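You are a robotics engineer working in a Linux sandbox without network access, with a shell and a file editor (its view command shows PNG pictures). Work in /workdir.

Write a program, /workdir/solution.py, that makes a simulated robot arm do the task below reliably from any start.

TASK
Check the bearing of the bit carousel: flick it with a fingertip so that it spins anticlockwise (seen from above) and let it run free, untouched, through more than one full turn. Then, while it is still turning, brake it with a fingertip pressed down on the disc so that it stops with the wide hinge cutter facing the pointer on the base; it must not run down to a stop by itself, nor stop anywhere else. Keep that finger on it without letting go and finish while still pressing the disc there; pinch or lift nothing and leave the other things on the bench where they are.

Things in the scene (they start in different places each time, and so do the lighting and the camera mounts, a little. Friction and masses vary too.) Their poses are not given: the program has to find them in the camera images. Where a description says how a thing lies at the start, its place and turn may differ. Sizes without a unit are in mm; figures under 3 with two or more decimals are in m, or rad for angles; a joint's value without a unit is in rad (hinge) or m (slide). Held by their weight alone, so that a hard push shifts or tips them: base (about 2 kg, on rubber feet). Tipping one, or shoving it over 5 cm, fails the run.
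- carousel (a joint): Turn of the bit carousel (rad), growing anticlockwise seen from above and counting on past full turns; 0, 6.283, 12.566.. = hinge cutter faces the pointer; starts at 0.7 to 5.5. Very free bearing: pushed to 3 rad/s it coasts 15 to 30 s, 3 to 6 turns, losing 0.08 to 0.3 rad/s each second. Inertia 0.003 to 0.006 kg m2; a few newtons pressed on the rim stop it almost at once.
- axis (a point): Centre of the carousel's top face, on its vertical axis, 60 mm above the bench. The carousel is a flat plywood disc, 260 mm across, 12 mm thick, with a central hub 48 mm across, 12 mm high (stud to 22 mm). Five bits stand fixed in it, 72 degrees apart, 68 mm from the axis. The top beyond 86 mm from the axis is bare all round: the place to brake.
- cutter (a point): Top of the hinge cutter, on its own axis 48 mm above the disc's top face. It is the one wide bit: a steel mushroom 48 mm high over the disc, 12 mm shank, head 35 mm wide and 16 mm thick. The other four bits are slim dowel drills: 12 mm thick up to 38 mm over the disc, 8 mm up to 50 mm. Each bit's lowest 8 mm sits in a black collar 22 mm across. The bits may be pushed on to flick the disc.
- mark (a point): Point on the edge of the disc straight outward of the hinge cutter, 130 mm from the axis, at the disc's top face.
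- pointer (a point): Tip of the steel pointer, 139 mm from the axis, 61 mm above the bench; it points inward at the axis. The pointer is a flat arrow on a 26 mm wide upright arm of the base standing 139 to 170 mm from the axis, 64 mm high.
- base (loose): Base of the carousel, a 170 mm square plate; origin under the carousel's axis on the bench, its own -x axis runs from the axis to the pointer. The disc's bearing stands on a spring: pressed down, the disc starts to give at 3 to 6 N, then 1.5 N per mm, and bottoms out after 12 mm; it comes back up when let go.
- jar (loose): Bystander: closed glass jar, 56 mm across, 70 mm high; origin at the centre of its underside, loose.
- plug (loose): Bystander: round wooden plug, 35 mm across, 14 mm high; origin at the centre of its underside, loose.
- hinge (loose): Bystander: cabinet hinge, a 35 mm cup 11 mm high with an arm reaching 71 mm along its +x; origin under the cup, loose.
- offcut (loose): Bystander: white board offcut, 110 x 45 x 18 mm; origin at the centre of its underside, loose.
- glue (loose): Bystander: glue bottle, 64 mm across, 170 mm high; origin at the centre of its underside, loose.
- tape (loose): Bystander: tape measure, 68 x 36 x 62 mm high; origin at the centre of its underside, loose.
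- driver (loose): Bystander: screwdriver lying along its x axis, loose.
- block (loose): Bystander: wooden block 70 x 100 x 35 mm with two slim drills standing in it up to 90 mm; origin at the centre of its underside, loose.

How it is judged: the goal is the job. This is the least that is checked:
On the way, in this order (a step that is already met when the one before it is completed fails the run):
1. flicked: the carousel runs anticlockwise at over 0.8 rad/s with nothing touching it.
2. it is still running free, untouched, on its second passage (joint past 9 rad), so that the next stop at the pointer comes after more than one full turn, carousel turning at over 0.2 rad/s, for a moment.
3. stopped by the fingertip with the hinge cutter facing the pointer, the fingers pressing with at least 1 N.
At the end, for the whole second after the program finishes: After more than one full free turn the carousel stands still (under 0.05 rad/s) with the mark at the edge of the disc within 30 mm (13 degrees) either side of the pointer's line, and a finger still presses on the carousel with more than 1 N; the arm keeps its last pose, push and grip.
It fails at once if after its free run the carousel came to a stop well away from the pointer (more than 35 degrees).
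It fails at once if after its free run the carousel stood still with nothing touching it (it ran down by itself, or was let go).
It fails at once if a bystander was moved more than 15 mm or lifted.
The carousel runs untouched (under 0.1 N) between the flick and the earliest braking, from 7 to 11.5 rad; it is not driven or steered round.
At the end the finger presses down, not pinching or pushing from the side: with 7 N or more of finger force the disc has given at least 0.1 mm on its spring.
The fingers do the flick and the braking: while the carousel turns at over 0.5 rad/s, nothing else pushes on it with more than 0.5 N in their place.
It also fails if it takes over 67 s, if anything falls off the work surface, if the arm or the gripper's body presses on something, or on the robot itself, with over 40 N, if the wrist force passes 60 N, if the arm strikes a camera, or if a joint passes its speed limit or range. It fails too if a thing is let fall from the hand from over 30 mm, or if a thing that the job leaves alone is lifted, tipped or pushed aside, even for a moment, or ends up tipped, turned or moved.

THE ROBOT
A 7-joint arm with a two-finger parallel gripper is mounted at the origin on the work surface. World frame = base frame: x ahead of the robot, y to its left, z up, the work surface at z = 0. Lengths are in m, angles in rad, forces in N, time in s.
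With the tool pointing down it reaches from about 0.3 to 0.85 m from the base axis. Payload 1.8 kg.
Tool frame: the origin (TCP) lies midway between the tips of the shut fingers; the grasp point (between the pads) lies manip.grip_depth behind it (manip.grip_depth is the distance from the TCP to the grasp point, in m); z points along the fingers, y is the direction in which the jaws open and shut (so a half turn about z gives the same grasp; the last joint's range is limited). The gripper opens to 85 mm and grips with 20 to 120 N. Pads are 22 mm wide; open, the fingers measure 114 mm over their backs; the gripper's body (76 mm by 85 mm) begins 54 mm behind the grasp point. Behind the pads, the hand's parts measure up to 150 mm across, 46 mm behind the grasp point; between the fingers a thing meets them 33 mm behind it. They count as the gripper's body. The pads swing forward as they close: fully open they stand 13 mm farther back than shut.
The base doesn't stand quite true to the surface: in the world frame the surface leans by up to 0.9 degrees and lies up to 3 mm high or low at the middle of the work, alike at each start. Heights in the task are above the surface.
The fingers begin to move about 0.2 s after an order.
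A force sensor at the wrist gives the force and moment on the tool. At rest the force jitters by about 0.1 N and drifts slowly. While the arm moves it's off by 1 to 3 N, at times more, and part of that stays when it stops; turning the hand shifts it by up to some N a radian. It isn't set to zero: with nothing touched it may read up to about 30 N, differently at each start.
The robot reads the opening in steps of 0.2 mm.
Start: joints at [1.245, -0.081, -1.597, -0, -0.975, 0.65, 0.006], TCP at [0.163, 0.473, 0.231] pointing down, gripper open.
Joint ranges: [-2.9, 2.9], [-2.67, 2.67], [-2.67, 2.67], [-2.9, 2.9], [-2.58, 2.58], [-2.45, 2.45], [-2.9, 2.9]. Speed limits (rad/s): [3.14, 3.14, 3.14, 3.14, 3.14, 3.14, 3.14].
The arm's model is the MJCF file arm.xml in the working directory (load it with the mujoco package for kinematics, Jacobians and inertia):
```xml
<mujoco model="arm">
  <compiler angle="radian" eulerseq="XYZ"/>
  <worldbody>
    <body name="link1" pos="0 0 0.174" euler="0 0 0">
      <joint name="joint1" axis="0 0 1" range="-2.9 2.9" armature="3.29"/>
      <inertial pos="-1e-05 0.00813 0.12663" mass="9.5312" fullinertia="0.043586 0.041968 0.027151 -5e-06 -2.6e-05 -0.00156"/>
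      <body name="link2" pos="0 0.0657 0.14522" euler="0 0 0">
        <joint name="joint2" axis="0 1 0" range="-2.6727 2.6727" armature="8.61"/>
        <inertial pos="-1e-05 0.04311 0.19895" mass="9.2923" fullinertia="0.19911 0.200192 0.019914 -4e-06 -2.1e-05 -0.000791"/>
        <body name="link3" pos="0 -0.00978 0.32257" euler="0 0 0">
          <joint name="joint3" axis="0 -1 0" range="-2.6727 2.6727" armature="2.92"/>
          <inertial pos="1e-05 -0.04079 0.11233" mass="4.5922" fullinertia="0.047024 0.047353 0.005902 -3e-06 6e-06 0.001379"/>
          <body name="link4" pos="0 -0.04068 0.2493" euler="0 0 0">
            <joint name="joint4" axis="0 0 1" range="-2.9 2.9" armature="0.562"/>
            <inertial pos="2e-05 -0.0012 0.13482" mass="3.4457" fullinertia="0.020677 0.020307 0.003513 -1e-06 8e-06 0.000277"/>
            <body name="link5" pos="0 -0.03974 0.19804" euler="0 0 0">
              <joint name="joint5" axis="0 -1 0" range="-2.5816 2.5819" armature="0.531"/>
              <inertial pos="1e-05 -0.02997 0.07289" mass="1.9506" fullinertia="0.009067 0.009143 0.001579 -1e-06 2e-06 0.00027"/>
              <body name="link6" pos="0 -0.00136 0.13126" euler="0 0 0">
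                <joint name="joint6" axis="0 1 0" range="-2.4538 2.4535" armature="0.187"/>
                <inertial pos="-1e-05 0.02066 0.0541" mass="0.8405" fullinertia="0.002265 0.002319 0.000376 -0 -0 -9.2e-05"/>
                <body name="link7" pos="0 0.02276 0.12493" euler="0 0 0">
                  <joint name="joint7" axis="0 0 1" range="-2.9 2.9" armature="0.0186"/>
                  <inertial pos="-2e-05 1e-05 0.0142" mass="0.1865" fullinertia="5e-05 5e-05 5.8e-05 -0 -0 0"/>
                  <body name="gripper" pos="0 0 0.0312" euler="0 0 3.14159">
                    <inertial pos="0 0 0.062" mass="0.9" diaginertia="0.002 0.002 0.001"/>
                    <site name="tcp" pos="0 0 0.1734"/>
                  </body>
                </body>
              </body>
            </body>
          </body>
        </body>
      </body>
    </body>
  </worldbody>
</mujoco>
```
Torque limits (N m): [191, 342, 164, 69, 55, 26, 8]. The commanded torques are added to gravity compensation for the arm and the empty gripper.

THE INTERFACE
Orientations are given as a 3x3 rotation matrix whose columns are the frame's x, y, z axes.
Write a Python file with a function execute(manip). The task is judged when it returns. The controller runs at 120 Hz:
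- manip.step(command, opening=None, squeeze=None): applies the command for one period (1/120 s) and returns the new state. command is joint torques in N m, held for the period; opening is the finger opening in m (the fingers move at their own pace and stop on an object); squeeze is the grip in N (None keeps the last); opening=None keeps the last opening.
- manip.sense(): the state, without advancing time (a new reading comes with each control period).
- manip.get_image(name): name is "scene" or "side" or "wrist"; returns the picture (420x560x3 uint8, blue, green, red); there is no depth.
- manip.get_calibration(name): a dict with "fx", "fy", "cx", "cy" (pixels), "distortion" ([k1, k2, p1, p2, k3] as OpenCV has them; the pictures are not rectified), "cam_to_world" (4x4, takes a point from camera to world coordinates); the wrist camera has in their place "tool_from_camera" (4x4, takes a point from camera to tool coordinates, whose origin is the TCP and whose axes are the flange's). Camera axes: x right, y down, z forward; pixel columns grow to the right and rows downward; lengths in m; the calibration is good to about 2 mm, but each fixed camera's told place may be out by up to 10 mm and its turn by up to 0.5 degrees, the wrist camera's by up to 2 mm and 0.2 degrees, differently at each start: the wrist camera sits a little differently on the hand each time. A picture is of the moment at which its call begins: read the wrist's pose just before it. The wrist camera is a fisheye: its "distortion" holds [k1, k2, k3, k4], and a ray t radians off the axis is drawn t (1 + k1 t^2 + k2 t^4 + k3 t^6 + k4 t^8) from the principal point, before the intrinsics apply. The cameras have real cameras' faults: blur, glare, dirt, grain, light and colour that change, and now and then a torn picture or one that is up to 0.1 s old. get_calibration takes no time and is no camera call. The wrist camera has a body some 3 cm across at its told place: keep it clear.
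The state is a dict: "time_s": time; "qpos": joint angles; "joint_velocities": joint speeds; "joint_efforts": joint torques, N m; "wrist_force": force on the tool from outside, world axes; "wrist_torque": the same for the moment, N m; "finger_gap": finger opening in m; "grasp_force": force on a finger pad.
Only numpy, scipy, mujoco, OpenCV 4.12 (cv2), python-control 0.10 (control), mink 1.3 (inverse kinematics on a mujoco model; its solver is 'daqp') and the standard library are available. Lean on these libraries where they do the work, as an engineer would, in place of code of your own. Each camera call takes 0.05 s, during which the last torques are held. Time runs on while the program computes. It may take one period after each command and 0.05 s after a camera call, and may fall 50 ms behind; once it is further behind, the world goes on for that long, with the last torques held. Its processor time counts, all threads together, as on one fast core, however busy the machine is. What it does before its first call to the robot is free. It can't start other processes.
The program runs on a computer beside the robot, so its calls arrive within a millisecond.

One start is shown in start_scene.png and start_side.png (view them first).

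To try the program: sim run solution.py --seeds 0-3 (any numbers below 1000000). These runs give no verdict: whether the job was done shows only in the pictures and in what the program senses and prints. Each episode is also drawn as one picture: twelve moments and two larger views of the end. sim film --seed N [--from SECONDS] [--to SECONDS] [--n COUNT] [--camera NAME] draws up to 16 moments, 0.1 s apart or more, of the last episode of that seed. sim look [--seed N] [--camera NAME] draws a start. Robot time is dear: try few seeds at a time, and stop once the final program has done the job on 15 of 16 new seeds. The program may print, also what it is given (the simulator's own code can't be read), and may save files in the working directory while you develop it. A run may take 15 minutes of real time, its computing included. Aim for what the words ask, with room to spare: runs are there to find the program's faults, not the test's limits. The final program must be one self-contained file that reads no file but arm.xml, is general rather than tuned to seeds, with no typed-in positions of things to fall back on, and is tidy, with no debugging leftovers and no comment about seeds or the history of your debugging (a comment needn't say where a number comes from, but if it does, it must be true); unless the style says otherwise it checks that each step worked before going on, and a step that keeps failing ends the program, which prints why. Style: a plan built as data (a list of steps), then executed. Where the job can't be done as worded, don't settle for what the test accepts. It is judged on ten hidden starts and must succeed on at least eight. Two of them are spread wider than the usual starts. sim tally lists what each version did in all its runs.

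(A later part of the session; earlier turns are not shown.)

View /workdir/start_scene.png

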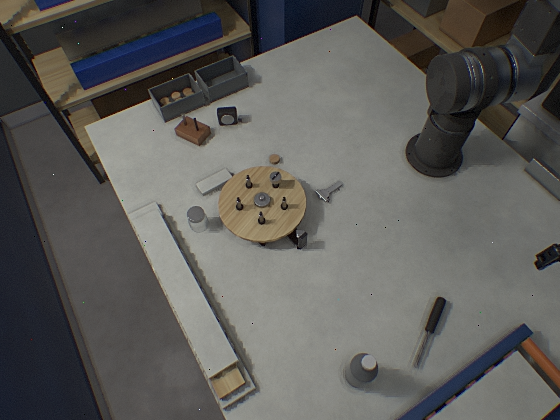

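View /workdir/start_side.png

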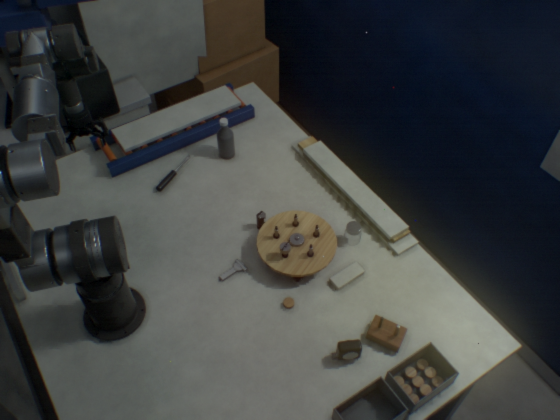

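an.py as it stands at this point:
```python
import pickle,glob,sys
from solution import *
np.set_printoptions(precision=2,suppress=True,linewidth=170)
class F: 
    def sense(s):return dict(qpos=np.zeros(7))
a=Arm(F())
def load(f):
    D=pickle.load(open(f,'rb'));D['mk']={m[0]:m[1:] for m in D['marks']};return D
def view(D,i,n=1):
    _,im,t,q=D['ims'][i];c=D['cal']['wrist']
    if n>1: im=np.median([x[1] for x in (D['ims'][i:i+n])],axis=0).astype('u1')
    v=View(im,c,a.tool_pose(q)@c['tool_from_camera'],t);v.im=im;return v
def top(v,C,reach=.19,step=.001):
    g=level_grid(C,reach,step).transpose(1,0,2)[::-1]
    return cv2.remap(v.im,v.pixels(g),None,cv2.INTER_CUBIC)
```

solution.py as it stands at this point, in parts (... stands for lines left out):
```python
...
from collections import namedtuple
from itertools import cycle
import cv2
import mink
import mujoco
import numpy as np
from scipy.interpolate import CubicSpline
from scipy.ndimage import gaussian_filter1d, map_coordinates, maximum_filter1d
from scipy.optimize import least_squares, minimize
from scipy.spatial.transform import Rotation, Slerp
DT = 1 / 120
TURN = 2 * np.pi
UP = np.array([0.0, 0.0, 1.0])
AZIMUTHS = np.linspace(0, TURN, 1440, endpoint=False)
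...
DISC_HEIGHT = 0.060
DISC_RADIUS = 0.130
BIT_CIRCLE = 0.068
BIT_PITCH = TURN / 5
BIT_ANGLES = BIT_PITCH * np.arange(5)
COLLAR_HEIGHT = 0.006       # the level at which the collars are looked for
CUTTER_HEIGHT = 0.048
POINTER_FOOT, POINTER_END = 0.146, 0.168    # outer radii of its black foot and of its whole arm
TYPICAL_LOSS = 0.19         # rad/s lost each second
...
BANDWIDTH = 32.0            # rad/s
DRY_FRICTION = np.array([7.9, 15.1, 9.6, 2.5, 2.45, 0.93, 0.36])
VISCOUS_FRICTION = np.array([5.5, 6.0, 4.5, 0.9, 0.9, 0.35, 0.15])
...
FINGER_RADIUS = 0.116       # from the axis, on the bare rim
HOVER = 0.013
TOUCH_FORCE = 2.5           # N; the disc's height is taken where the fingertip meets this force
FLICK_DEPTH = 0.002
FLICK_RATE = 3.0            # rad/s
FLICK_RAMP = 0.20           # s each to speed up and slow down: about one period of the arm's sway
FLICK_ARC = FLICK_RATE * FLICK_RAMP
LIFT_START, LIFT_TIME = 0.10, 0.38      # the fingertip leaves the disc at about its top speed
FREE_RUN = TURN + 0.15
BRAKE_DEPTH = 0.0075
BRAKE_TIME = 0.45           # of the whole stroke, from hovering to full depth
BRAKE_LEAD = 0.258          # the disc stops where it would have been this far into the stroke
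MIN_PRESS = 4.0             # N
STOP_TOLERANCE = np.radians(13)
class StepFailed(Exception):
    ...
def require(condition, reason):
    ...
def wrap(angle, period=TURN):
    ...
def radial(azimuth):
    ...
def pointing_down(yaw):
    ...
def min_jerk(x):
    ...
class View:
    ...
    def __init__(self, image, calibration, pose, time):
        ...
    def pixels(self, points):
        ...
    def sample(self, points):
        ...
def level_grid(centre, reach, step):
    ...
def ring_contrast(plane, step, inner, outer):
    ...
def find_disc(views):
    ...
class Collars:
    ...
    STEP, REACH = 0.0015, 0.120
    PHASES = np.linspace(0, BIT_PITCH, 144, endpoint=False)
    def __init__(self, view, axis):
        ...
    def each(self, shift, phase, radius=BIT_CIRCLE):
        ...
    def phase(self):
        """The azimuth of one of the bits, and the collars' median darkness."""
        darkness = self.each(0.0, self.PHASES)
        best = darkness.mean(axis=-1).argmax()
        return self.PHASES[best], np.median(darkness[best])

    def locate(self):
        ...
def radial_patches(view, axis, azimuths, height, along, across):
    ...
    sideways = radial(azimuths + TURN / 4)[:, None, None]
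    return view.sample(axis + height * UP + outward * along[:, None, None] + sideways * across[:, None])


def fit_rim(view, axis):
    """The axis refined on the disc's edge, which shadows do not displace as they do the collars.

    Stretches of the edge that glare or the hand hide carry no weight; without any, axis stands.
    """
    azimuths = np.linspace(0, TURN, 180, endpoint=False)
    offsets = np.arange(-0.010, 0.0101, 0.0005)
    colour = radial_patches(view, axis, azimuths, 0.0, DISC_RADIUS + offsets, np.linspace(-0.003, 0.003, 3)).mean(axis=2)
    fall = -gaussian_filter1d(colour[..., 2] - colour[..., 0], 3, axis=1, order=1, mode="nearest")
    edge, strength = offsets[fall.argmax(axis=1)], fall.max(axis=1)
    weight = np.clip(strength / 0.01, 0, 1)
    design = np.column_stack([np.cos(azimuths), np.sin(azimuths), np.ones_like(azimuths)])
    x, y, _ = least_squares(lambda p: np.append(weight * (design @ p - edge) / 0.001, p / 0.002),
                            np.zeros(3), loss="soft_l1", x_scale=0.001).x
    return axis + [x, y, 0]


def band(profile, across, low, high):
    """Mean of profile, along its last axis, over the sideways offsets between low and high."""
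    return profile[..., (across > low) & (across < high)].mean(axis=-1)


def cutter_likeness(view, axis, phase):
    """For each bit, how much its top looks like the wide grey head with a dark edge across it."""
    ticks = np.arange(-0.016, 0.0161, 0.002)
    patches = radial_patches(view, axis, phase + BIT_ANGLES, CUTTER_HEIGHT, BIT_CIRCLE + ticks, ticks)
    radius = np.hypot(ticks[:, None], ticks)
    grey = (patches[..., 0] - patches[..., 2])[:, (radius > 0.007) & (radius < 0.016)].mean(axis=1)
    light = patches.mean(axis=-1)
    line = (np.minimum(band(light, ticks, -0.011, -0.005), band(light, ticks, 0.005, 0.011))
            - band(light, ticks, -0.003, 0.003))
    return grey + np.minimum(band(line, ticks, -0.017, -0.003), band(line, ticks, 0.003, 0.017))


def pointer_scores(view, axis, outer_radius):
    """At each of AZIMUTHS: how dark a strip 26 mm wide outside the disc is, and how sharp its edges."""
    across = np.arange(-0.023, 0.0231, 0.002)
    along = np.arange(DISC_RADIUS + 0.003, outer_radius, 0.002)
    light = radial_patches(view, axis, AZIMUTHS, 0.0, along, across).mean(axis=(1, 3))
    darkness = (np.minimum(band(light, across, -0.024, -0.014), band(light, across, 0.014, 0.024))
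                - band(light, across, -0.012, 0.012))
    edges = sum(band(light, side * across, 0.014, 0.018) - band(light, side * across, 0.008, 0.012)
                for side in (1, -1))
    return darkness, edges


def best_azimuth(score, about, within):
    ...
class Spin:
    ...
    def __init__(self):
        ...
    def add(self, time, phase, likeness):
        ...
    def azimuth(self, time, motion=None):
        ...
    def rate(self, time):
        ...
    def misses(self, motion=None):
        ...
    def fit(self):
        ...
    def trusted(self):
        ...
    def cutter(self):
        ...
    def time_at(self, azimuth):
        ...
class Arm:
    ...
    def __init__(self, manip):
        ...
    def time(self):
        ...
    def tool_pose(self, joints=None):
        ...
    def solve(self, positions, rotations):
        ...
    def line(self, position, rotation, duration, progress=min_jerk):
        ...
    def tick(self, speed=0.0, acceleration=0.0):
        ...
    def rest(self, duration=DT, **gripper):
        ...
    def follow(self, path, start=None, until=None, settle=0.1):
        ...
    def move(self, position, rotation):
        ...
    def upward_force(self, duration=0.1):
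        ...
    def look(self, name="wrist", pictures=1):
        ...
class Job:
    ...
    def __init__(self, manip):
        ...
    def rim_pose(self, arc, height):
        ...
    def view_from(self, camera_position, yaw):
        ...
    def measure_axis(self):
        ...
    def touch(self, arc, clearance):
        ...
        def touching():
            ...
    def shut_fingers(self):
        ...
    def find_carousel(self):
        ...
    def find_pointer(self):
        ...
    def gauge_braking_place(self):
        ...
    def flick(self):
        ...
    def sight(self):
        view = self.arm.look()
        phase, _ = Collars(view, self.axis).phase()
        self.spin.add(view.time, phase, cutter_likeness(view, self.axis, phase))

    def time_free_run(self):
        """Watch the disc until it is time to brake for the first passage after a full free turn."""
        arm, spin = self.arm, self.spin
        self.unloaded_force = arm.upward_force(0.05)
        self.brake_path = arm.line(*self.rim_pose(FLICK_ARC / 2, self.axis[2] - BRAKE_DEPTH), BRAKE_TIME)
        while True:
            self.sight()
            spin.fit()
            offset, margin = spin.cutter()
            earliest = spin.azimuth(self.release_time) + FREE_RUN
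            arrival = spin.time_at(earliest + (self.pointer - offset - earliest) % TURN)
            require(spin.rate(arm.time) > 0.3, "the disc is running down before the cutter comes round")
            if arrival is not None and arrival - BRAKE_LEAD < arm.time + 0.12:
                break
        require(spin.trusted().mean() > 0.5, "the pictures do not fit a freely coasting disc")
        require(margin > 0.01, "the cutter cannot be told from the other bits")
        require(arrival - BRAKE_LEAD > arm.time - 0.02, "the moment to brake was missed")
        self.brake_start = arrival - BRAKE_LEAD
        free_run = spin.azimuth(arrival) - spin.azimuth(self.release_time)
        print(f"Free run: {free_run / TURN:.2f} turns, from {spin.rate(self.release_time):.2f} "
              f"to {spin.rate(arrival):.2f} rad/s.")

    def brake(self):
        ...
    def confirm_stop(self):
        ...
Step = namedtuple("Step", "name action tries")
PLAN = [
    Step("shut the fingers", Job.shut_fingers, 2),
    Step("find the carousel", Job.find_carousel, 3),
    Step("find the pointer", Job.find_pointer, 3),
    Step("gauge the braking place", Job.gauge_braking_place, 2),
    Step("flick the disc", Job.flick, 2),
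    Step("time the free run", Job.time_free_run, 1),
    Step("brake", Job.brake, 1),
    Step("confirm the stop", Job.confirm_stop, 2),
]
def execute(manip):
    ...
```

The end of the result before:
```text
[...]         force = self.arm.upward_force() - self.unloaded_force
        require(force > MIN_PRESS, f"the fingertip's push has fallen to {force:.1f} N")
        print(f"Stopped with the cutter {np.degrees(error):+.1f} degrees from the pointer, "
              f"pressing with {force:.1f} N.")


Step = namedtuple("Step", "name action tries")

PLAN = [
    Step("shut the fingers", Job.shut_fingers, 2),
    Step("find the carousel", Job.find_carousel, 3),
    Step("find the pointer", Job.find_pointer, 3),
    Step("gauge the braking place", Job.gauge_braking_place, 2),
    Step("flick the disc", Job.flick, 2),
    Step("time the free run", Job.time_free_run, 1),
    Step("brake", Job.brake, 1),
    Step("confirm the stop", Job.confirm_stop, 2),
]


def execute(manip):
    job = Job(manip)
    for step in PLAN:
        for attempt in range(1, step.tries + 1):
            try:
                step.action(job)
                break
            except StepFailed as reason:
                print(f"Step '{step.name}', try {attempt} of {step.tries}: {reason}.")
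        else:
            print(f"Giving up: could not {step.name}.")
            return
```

```bash
cd /workdir; python - <<'E'
s=open('solution.py').read()
def rep(a,b):
    global s
    assert a in s,a
    s=s.replace(a,b)
rep('''            earliest = spin.azimuth(self.release_time) + FREE_RUN
''','''            earliest = max(spin.azimuth(self.release_time) + FREE_RUN,
                           spin.azimuth(arm.time + BRAKE_LEAD - 2 * DT))
''')
rep('''        require(arrival - BRAKE_LEAD > arm.time - 0.02, "the moment to brake was missed")
''','')
rep("arm.time + 0.12:","arm.time + 0.15:")
rep('''        """The azimuth of one of the bits, and the collars' median darkness."""
        darkness = self.each(0.0, self.PHASES)
        best = darkness.mean(axis=-1).argmax()
        return self.PHASES[best], np.median(darkness[best])
''','''        """The azimuth of one of the bits, taking the axis as known."""
        return self.PHASES[self.each(0.0, self.PHASES).mean(axis=-1).argmax()]
''')
rep("phase, _ = Collars(view, self.axis).phase()","phase = Collars(view, self.axis).phase()")
rep('''    colour = radial_patches(view, axis, azimuths, 0.0, DISC_RADIUS + offsets, np.linspace(-0.003, 0.003, 3)).mean(axis=2)
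''','''    across = np.linspace(-0.003, 0.003, 3)
    colour = radial_patches(view, axis, azimuths, 0.0, DISC_RADIUS + offsets, across).mean(axis=2)
''')
rep("Stretches of the edge that glare or the hand hide carry no weight; without any, axis stands.","Stretches of the edge that glare has washed out carry little weight.")
open('solution.py','w').write(s)
E
cat > kin.py <<'E'
from solution import *
import solution as S
q0=np.array([1.2452,-0.0758,-1.6098,0.0014,-0.9772,0.6503,0.0062])
class M:
    def sense(s):return dict(qpos=q0.copy(),time_s=0)
    def get_calibration(s,n):
        T=np.eye(4);T[:3,3]=[.0745,.024,-.144];return dict(tool_from_camera=T)
peak=[]
def follow(s,path,**k):
    t=np.linspace(0,path.x[-1],100);peak.append((abs(path(t,1)).max()/3.14,(abs(path(t))/s.model.jnt_range[:,1]).max()));s.goal=path(t[-1]);s.state['qpos']=s.goal
Arm.follow=follow;Arm.rest=lambda *a,**k:None;Job.measure_axis=lambda s:None
class Done(Exception):pass
def sight(s):raise Done
Job.sight=sight
def touch(s,arc,c):s.arm.move(*s.rim_pose(arc,.06));return .06
Job.touch=touch
for x in(.42,.5,.6,.72):
  for y in(-.3,0,.3):
    w=[]
    for p in(0,1.5,3.1,4.7):
      for turn in(0,.5,-.5):
        peak.clear();j=Job(M());j.axis=np.array([x,y,.06]);j.near_side=np.arctan2(y,x)+np.pi;yaw=j.near_side+np.pi+turn
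        try:
            j.view_from(j.axis-.05*radial(yaw)+.34*UP,yaw);j.view_from(j.axis+.075*radial(p)+.27*UP,yaw);j.gauge_braking_place();j.flick()
        except Done:w.append([*np.max(peak[:-1],0),peak[-1][0]])
        except StepFailed as e:print(x,y,p,turn,e)
    print(x,y,np.max(w,0).round(2))
E
python kin.py
```

```text
0.42 -0.3 [0.7  0.78 0.75]
0.42 0 [0.61 0.86 0.84]
0.42 0.3 [0.55 0.77 0.75]
0.5 -0.3 [0.61 0.76 0.72]
0.5 0 [0.57 0.79 0.77]
0.5 0.3 [0.51 0.71 0.72]
0.6 -0.3 [0.53 0.73 0.68]
0.6 0 [0.53 0.69 0.71]
0.6 0.3 [0.49 0.62 0.68]
0.72 -0.3 [0.49 0.7  0.64]
0.72 0 [0.5  0.66 0.66]
0.72 0.3 [0.48 0.61 0.64]
```

```bash
cd /workdir; sim run solution.py --seeds 100-107
```

```text
seed 100: ran (15.68 s, 0.57 s of it while the program computed)
  peaks (forces smoothed over 0.04 s; joint_speed as a share of its limit): {'wrist_N': 11.49, 'joint_speed': 0.69}
  printed:
    Free run: 1.08 turns, from 3.04 to 2.55 rad/s.
    Stopped with the cutter +1.0 degrees from the pointer, pressing with 9.4 N.
seed 101: ran (16.73 s, 0.61 s of it while the program computed)
  peaks (forces smoothed over 0.04 s; joint_speed as a share of its limit): {'wrist_N': 11.56, 'joint_speed': 0.68}
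  printed:
    Free run: 1.59 turns, from 3.14 to 2.59 rad/s.
    Step 'confirm the stop', try 1 of 2: the cutter stopped -144 degrees from the pointer.
    Step 'confirm the stop', try 2 of 2: the cutter stopped -144 degrees from the pointer.
    Giving up: could not confirm the stop.
seed 102: ran (16.42 s, 0.58 s of it while the program computed)
  peaks (forces smoothed over 0.04 s; joint_speed as a share of its limit): {'wrist_N': 11.31, 'joint_speed': 0.72}
  printed:
    Free run: 1.30 turns, from 2.87 to 2.27 rad/s.
    Step 'confirm the stop', try 1 of 2: the cutter stopped -72 degrees from the pointer.
    Step 'confirm the stop', try 2 of 2: the cutter stopped -72 degrees from the pointer.
    Giving up: could not confirm the stop.
seed 103: ran (16.46 s, 0.41 s of it while the program computed)
  peaks (forces smoothed over 0.04 s; joint_speed as a share of its limit): {'wrist_N': 11.78, 'joint_speed': 0.71}
  printed:
    Free run: 1.17 turns, from 2.87 to 2.21 rad/s.
    Step 'confirm the stop', try 1 of 2: the cutter stopped +147 degrees from the pointer.
    Step 'confirm the stop', try 2 of 2: the cutter stopped +147 degrees from the pointer.
    Giving up: could not confirm the stop.
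seed 104: ran (17.21 s, 0.47 s of it while the program computed)
  peaks (forces smoothed over 0.04 s; joint_speed as a share of its limit): {'wrist_N': 11.5, 'joint_speed': 0.71}
  printed:
    Free run: 1.53 turns, from 2.85 to 2.24 rad/s.
    Step 'confirm the stop', try 1 of 2: the cutter stopped -73 degrees from the pointer.
    Step 'confirm the stop', try 2 of 2: the cutter stopped -73 degrees from the pointer.
    Giving up: could not confirm the stop.
seed 105: ran (16.84 s, 0.36 s of it while the program computed)
  peaks (forces smoothed over 0.04 s; joint_speed as a share of its limit): {'wrist_N': 11.92, 'joint_speed': 0.69}
  printed:
    Free run: 1.52 turns, from 2.84 to 2.02 rad/s.
    Step 'confirm the stop', try 1 of 2: the cutter stopped -144 degrees from the pointer.
    Step 'confirm the stop', try 2 of 2: the cutter stopped -144 degrees from the pointer.
    Giving up: could not confirm the stop.
seed 106: ran (16.15 s, 0.47 s of it while the program computed)
  peaks (forces smoothed over 0.04 s; joint_speed as a share of its limit): {'wrist_N': 12.6, 'joint_speed': 0.69}
  printed:
    Free run: 1.09 turns, from 2.88 to 2.27 rad/s.
    Step 'confirm the stop', try 1 of 2: the cutter stopped -144 degrees from the pointer.
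    Step 'confirm the stop', try 2 of 2: the cutter stopped -144 degrees from the pointer.
    Giving up: could not confirm the stop.
seed 107: ran (16.72 s, 0.38 s of it while the program computed)
  peaks (forces smoothed over 0.04 s; joint_speed as a share of its limit): {'wrist_N': 11.64, 'joint_speed': 0.73}
  printed:
    Free run: 1.45 turns, from 2.81 to 1.97 rad/s.
    Stopped with the cutter +0.5 degrees from the pointer, pressing with 10.0 N.
seed 100 drawn, picture: /workdir/pics/film_25_100.png
seed 101 drawn, picture: /workdir/pics/film_25_101.png
seed 102 drawn, picture: /workdir/pics/film_25_102.png
seed 103 drawn, picture: /workdir/pics/film_25_103.png
seed 104 drawn, picture: /workdir/pics/film_25_104.png
seed 105 drawn, picture: /workdir/pics/film_25_105.png
seed 106 drawn, picture: /workdir/pics/film_25_106.png
seed 107 drawn, picture: /workdir/pics/film_25_107.png
8 run
```

```bash
cd /workdir; cat > t2.py <<'E'
from an import *
for f in sorted(glob.glob('data/r_*')):
    D=load(f);J=D['job'];C=J['axis']
    v=view(D,len(D['ims'])-3,3);A,p,d=Collars(v,C-.004*UP).locate()
    print(cutter_likeness(v,A,p),np.degrees(wrap(p+BIT_ANGLES-J['pointer'])).round())
ims=[cv2.imread(f'pics/film_25_{s}.png')[675:,:600] for s in range(100,108)]
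cv2.imwrite('m.png',cv2.resize(np.vstack([np.hstack(ims[:4]),np.hstack(ims[4:])]),None,fx=.75,fy=.75,interpolation=cv2.INTER_AREA))
E
python t2.py
```

View /workdir/m.png

```text
[ 0.14  0.15 -0.21 -0.1  -0.16] [ -74.   -2.   70.  142. -146.]
[ 0.21 -0.02 -0.32 -0.15 -0.37] [ -73.   -1.   71.  143. -145.]
[ 0.73 -0.04 -0.53  0.49 -0.41] [ 144. -144.  -72.   -0.   72.]
[ 0.12  0.11  0.   -0.06 -0.22] [-142.  -70.    2.   74.  146.]
[ 0.51  0.25 -0.38 -0.4  -0.25] [ -72.   -0.   72.  144. -144.]
[ 0.55 -0.07 -0.63 -0.67 -0.15] [ -73.   -1.   71.  143. -145.]
[ 0.46 -0.45  0.09 -0.62 -0.31] [-144.  -72.   -0.   72.  144.]
[ 0.61  0.36 -0.41 -0.4  -0.29] [ -73.   -1.   71.  143. -145.]
[ 0.08  0.38 -0.2   0.69 -0.48] [ 144. -144.  -72.   -0.   72.]
```

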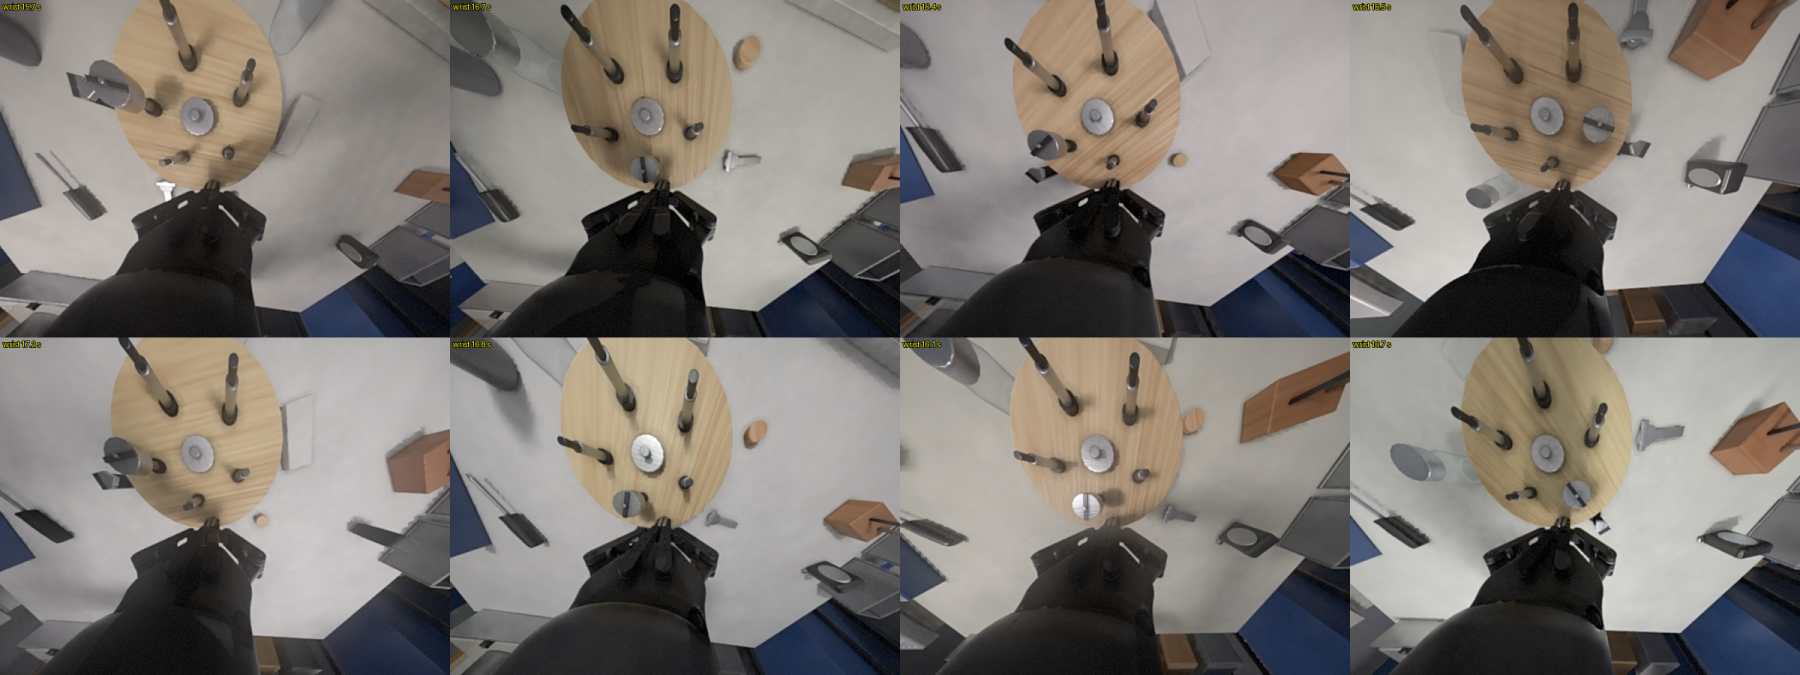

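```bash
cd /workdir; python - <<'E'
s=open('solution.py').read()
old=s[s.index("def cutter_likeness("):s.index("def pointer_scores")]
s=s.replace(old,'''def cutter_likeness(view, axis, phase):
    """For each bit, how grey its top is all round: steel for the wide head, wood beside a drill."""
    ticks = np.arange(-0.016, 0.0161, 0.002)
    patches = radial_patches(view, axis, phase + BIT_ANGLES, CUTTER_HEIGHT, BIT_CIRCLE + ticks, ticks)
    radius = np.hypot(ticks[:, None], ticks)
    return (patches[..., 0] - patches[..., 2])[:, (radius > 0.007) & (radius < 0.016)].mean(axis=1)


''')
open('solution.py','w').write(s)
E
cat > t2.py <<'E'
from an import *
exec(open('st.py').read().split('def ptr2')[0])
for f in sorted(glob.glob('data/r_*')):
    D=load(f);J=D['job'];C=J['axis'];sp=J['spin'];s=''
    for k in('','over','haze'):
        v=deg(view(D,len(D['ims'])-3,3),k);A,p,d=Collars(v,C-.004*UP).locate();l=cutter_likeness(v,A,p)
        s+='| end %+.0f m %.2f'%(np.degrees(wrap(p+BIT_ANGLES[l.argmax()]-J['pointer'])),np.diff(np.sort(l))[-1])
        z=Spin();ok=[];ms=[]
        for i in range(11,len(D['ims'])-6):
            v=deg(view(D,i),k);p=Collars(v,C).phase();z.add(v.time,p,cutter_likeness(v,C,p))
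            if i>=18:
                z.fit();o,m=z.cutter();t=z.times[-1];ok.append(abs(wrap(z.azimuth(t)+o-sp.azimuth(t)-sp.cutter()[0]))<.2);ms.append(m)
        s+=' track %d/%d m %.2f..%.2f '%(sum(ok),len(ok),min(ms),ms[-1])
    print(s)
E
python t2.py
```

```text
| end -2 m 0.07 track 34/34 m 0.08..0.11 | end -2 m 0.01 track 34/34 m 0.01..0.03 | end -2 m 0.04 track 34/34 m 0.05..0.07 
| end -1 m 0.08 track 42/42 m 0.16..0.21 | end -1 m 0.05 track 42/42 m 0.10..0.16 | end -1 m 0.05 track 42/42 m 0.10..0.13 
| end -0 m 0.15 track 58/58 m 0.19..0.29 | end -0 m 0.21 track 58/58 m 0.19..0.28 | end -0 m 0.08 track 58/58 m 0.11..0.17 
| end +2 m 0.17 track 27/27 m 0.18..0.24 | end +2 m 0.18 track 27/27 m 0.20..0.26 | end +1 m 0.09 track 27/27 m 0.10..0.13 
| end -0 m 0.20 track 42/42 m 0.28..0.30 | end -0 m 0.20 track 42/42 m 0.27..0.28 | end +0 m 0.10 track 42/42 m 0.15..0.17 
| end -1 m 0.18 track 56/56 m 0.22..0.26 | end -1 m 0.16 track 56/56 m 0.12..0.18 | end -1 m 0.11 track 56/56 m 0.13..0.15 
| end -0 m 0.16 track 62/62 m 0.18..0.26 | end -1 m 0.14 track 62/62 m 0.13..0.24 | end -1 m 0.09 track 62/62 m 0.11..0.16 
| end -1 m 0.21 track 46/46 m 0.14..0.24 | end -1 m 0.29 track 46/46 m 0.08..0.20 | end -1 m 0.09 track 46/46 m 0.09..0.14 
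| end -0 m 0.20 track 32/32 m 0.25..0.29 | end -0 m 0.17 track 32/32 m 0.22..0.27 | end -0 m 0.11 track 32/32 m 0.14..0.16
```

```bash
cd /workdir; sim run solution.py --seeds 200-207 | grep -v drawn
```

```text
seed 200: ran (16.05 s, 0.45 s of it while the program computed)
  peaks (forces smoothed over 0.04 s; joint_speed as a share of its limit): {'wrist_N': 11.37, 'joint_speed': 0.74}
  printed:
    Free run: 1.38 turns, from 2.92 to 2.32 rad/s.
    Stopped with the cutter +0.3 degrees from the pointer, pressing with 9.6 N.
seed 201: ran (16.47 s, 0.59 s of it while the program computed)
  peaks (forces smoothed over 0.04 s; joint_speed as a share of its limit): {'wrist_N': 12.54, 'joint_speed': 0.68}
  printed:
    Free run: 1.30 turns, from 2.91 to 2.31 rad/s.
    Stopped with the cutter -0.8 degrees from the pointer, pressing with 10.3 N.
seed 202: ran (17.27 s, 0.46 s of it while the program computed)
  peaks (forces smoothed over 0.04 s; joint_speed as a share of its limit): {'wrist_N': 11.63, 'joint_speed': 0.7}
  printed:
    Free run: 1.59 turns, from 2.71 to 1.94 rad/s.
    Stopped with the cutter -0.9 degrees from the pointer, pressing with 9.7 N.
seed 203: ran (16.81 s, 0.35 s of it while the program computed)
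  peaks (forces smoothed over 0.04 s; joint_speed as a share of its limit): {'wrist_N': 11.28, 'joint_speed': 0.7}
  printed:
    Free run: 1.58 turns, from 2.93 to 2.33 rad/s.
    Stopped with the cutter +0.0 degrees from the pointer, pressing with 9.5 N.
seed 204: ran (17.57 s, 0.34 s of it while the program computed)
  peaks (forces smoothed over 0.04 s; joint_speed as a share of its limit): {'wrist_N': 11.96, 'joint_speed': 0.71}
  printed:
    Free run: 1.81 turns, from 2.79 to 1.80 rad/s.
    Stopped with the cutter -0.4 degrees from the pointer, pressing with 10.1 N.
seed 205: ran (16.86 s, 0.4 s of it while the program computed)
  peaks (forces smoothed over 0.04 s; joint_speed as a share of its limit): {'wrist_N': 11.81, 'joint_speed': 0.75}
  printed:
    Free run: 1.50 turns, from 2.87 to 2.02 rad/s.
    Stopped with the cutter +0.8 degrees from the pointer, pressing with 10.3 N.
seed 206: ran (16.14 s, 0.35 s of it while the program computed)
  peaks (forces smoothed over 0.04 s; joint_speed as a share of its limit): {'wrist_N': 12.75, 'joint_speed': 0.69}
  printed:
    Free run: 1.14 turns, from 2.81 to 2.15 rad/s.
    Stopped with the cutter -1.2 degrees from the pointer, pressing with 10.8 N.
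seed 207: ran (15.86 s, 0.42 s of it while the program computed)
  peaks (forces smoothed over 0.04 s; joint_speed as a share of its limit): {'wrist_N': 11.6, 'joint_speed': 0.69}
  printed:
    Free run: 1.20 turns, from 2.87 to 2.30 rad/s.
    Stopped with the cutter +1.4 degrees from the pointer, pressing with 9.2 N.
8 run
```

```bash
cd /workdir; sim run solution.py --seeds 208-215 | grep -v drawn; python -c "
import cv2,glob,numpy as np
F=[cv2.imread(glob.glob(f'pics/film_*_{s}.png')[0]) for s in range(200,216)]
W=[cv2.resize(f[675:,:600],None,fx=.7,fy=.7,interpolation=cv2.INTER_AREA) for f in F]
cv2.imwrite('m.png',np.vstack([np.hstack(W[i:i+4]) for i in range(0,16,4)]))
# first against last scene frame
R=[np.hstack([f[:225,:300],f[450:675,900:1200],cv2.absdiff(f[:225,:300],f[450:675,900:1200])*2]) for f in F]
cv2.imwrite('m2.png',np.vstack([np.hstack(R[i:i+2]) for i in range(0,16,2)]))
"; sim film --seed 209 --from 9.6 --to 16 --n 16 --camera side; sim tally
```

View /workdir/m.png

View /workdir/m2.png

```text
seed 208: ran (15.09 s, 0.46 s of it while the program computed)
  peaks (forces smoothed over 0.04 s; joint_speed as a share of its limit): {'wrist_N': 11.25, 'joint_speed': 0.71}
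  printed:
    Free run: 1.11 turns, from 3.09 to 2.61 rad/s.
    Stopped with the cutter +1.3 degrees from the pointer, pressing with 9.2 N.
seed 209: ran (17.33 s, 0.44 s of it while the program computed)
  peaks (forces smoothed over 0.04 s; joint_speed as a share of its limit): {'wrist_N': 11.65, 'joint_speed': 0.68}
  printed:
    Free run: 1.71 turns, from 3.08 to 2.43 rad/s.
    Stopped with the cutter -0.4 degrees from the pointer, pressing with 9.0 N.
seed 210: ran (17.29 s, 0.47 s of it while the program computed)
  peaks (forces smoothed over 0.04 s; joint_speed as a share of its limit): {'wrist_N': 11.76, 'joint_speed': 0.67}
  printed:
    Free run: 1.80 turns, from 2.99 to 2.21 rad/s.
    Stopped with the cutter +1.8 degrees from the pointer, pressing with 9.2 N.
seed 211: ran (16.45 s, 0.4 s of it while the program computed)
  peaks (forces smoothed over 0.04 s; joint_speed as a share of its limit): {'wrist_N': 10.82, 'joint_speed': 0.71}
  printed:
    Free run: 1.57 turns, from 2.95 to 2.39 rad/s.
    Stopped with the cutter -0.9 degrees from the pointer, pressing with 8.9 N.
seed 212: ran (17.87 s, 0.44 s of it while the program computed)
  peaks (forces smoothed over 0.04 s; joint_speed as a share of its limit): {'wrist_N': 11.32, 'joint_speed': 0.72}
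  printed:
    Free run: 1.69 turns, from 2.69 to 1.71 rad/s.
    Stopped with the cutter +1.5 degrees from the pointer, pressing with 9.6 N.
seed 213: ran (16.52 s, 0.45 s of it while the program computed)
  peaks (forces smoothed over 0.04 s; joint_speed as a share of its limit): {'wrist_N': 11.15, 'joint_speed': 0.7}
  printed:
    Free run: 1.52 turns, from 2.89 to 2.29 rad/s.
    Stopped with the cutter +0.0 degrees from the pointer, pressing with 9.2 N.
seed 214: ran (16.49 s, 0.37 s of it while the program computed)
  peaks (forces smoothed over 0.04 s; joint_speed as a share of its limit): {'wrist_N': 11.21, 'joint_speed': 0.7}
  printed:
    Free run: 1.41 turns, from 2.84 to 2.30 rad/s.
    Stopped with the cutter +0.0 degrees from the pointer, pressing with 9.4 N.
seed 215: ran (17.16 s, 0.47 s of it while the program computed)
  peaks (forces smoothed over 0.04 s; joint_speed as a share of its limit): {'wrist_N': 12.33, 'joint_speed': 0.7}
  printed:
    Free run: 1.42 turns, from 2.74 to 1.87 rad/s.
    Stopped with the cutter +0.7 degrees from the pointer, pressing with 10.6 N.
8 run
picture: /workdir/pics/part_0_209.png
version 1, grab.py: 6 runs, on seeds 0-5; peak wrist force 2 N, highest fall 0 mm, largest shift of a thing to be left alone 0 mm
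version 2, ex1.py: 2 runs, on seeds 0-1; peak wrist force 11 N, highest fall 0 mm, largest shift of a thing to be left alone 0 mm
version 3, dev.py: 9 runs, on seeds 0-8; peak wrist force 12 N, highest fall 0 mm, largest shift of a thing to be left alone 0 mm
version 4, solution.py: 8 runs, on seeds 100-107; peak wrist force 13 N, highest fall 0 mm, largest shift of a thing to be left alone 0 mm
version 5, solution.py as it stands: 16 runs, on seeds 200-215; peak wrist force 13 N, highest fall 0 mm, largest shift of a thing to be left alone 0 mm
```

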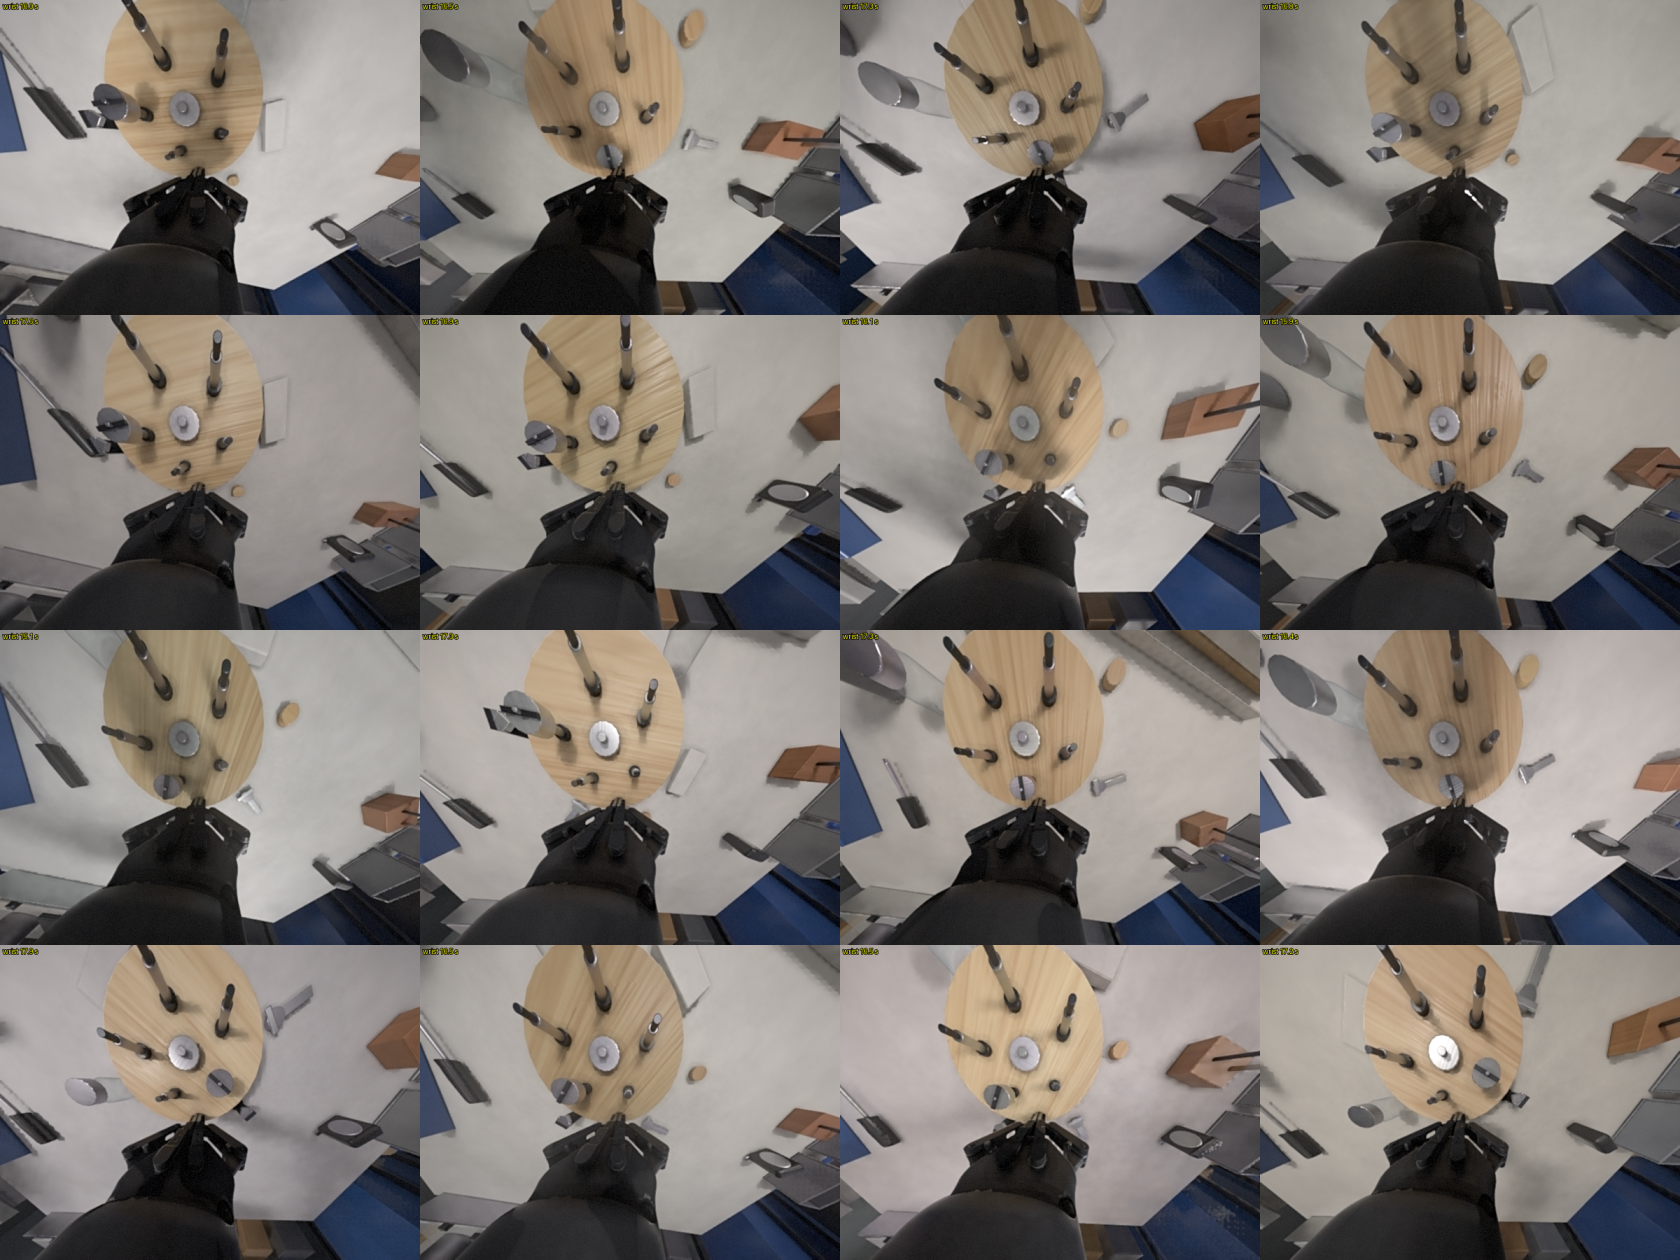

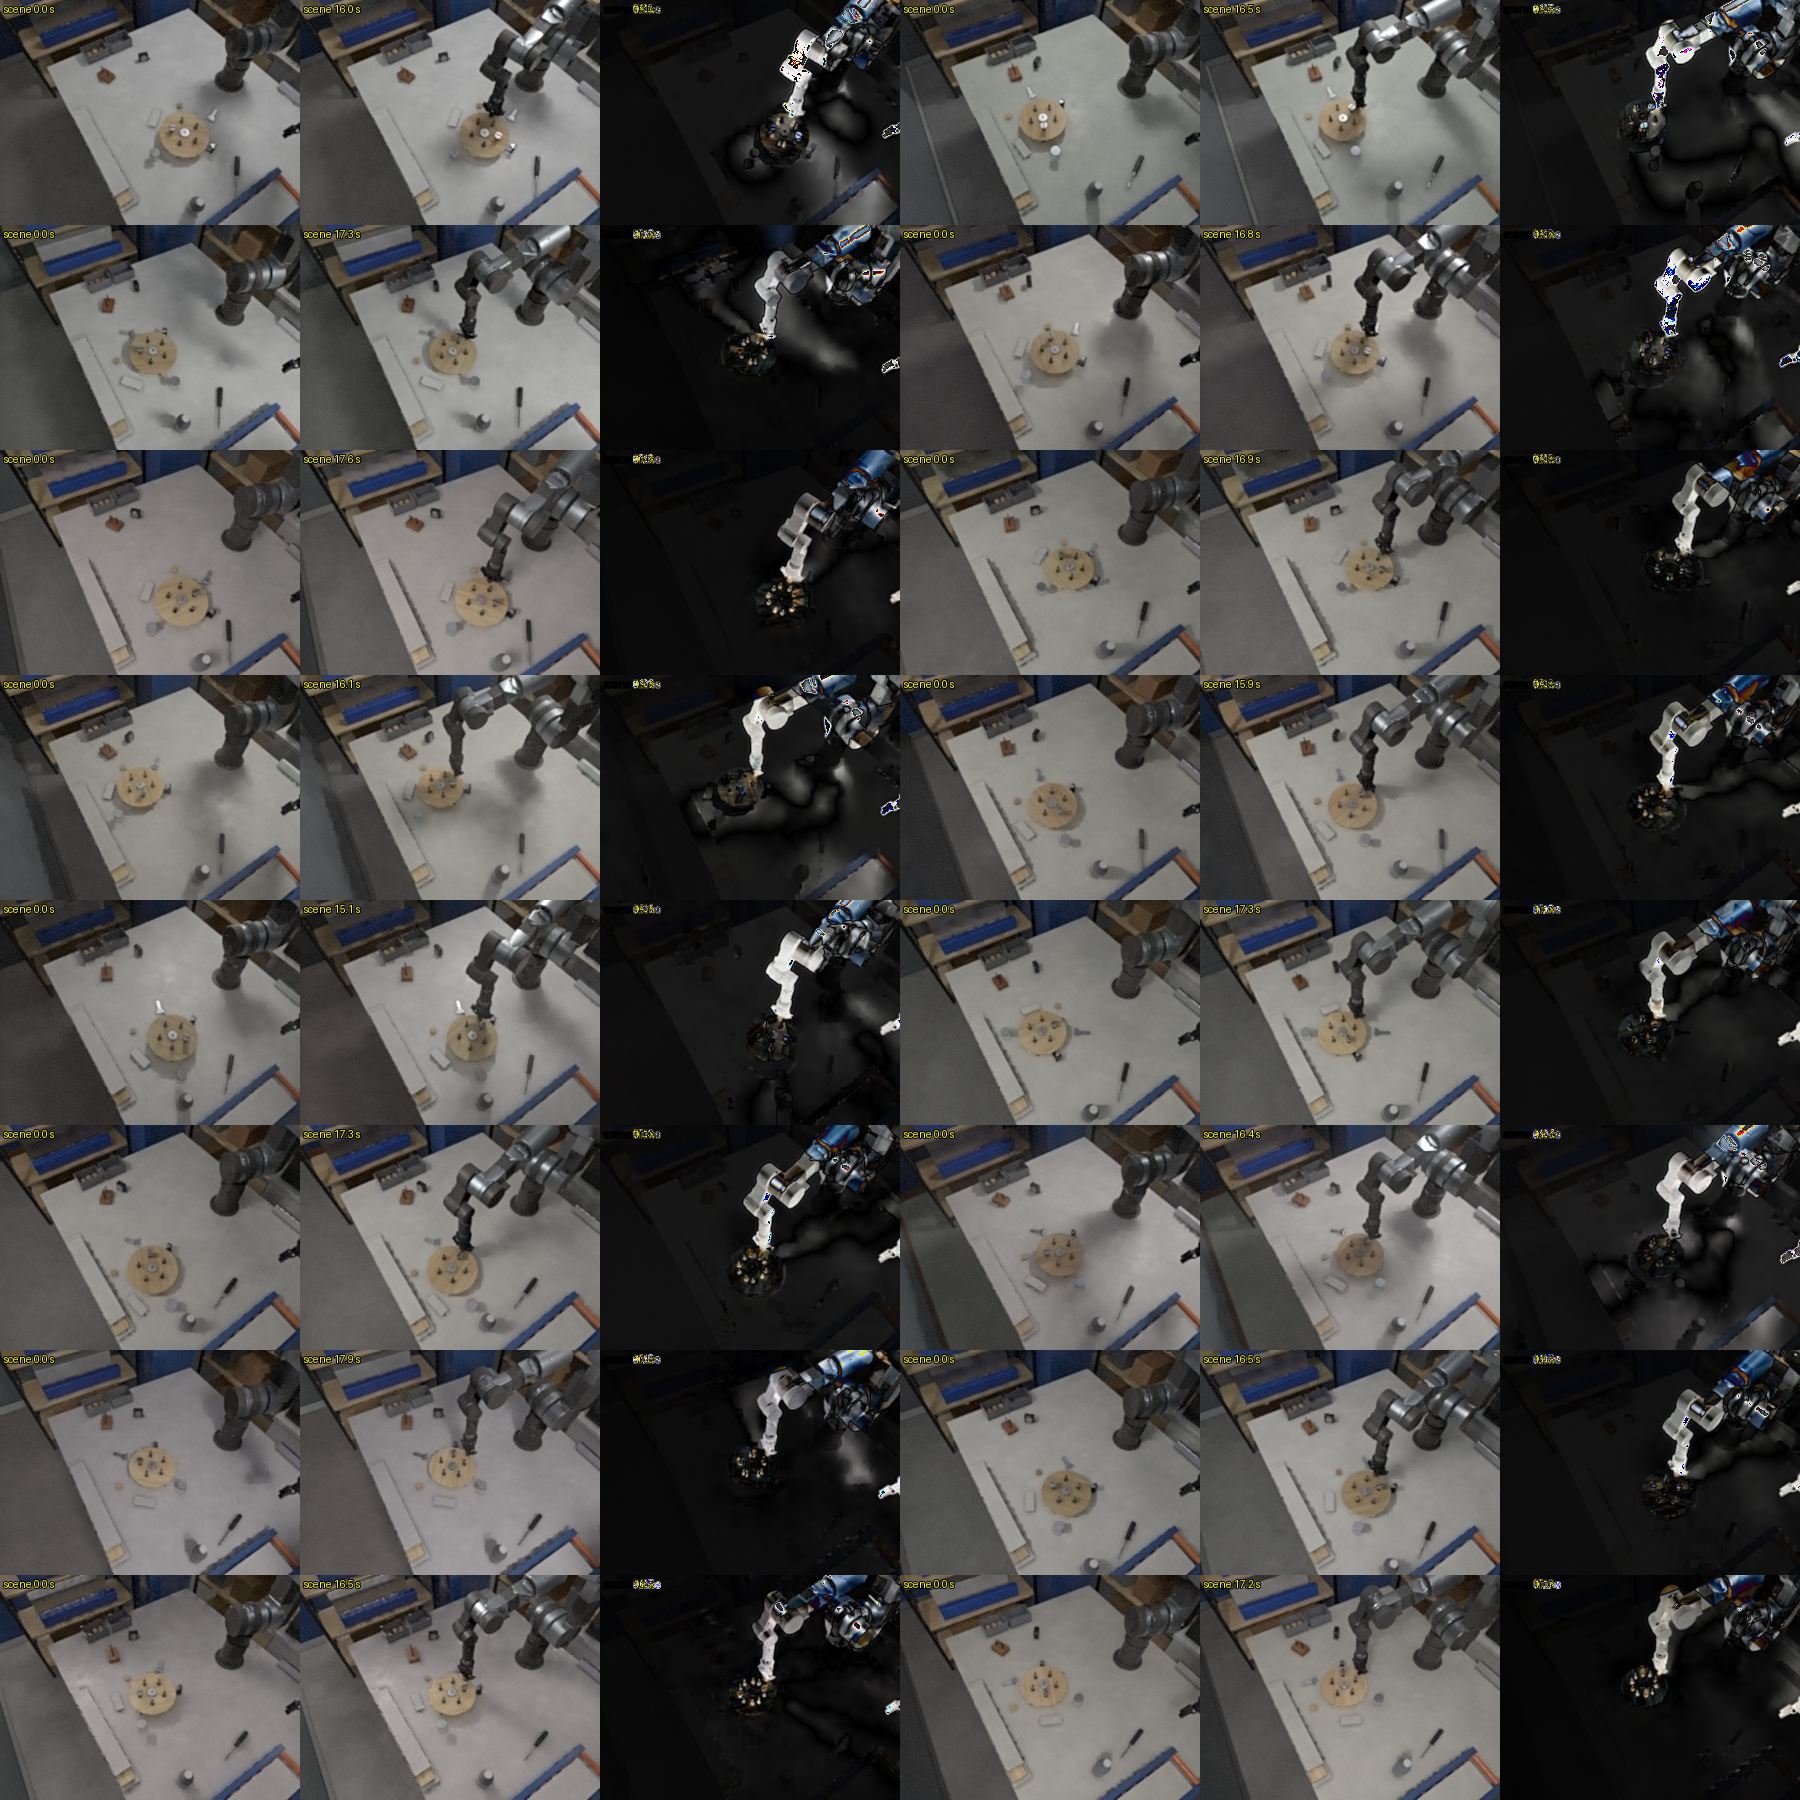

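```bash
cd /workdir; rm -rf an.py base.py dev.py ex1.py grab.py kin.py mo.py st.py st2.py st3.py t.py t2.py m.png m2.png data __pycache__; grep -n -i -E "dbg|seed|pickle|open\(" solution.py; wc -l solution.py; ls; sim tally | tail -1
```

```text
585 solution.py
arm.xml
pics
solution.py
start_scene.png
start_side.png
version 5, solution.py as it stands: 16 runs, on seeds 200-215; peak wrist force 13 N, highest fall 0 mm, largest shift of a thing to be left alone 0 mm
```

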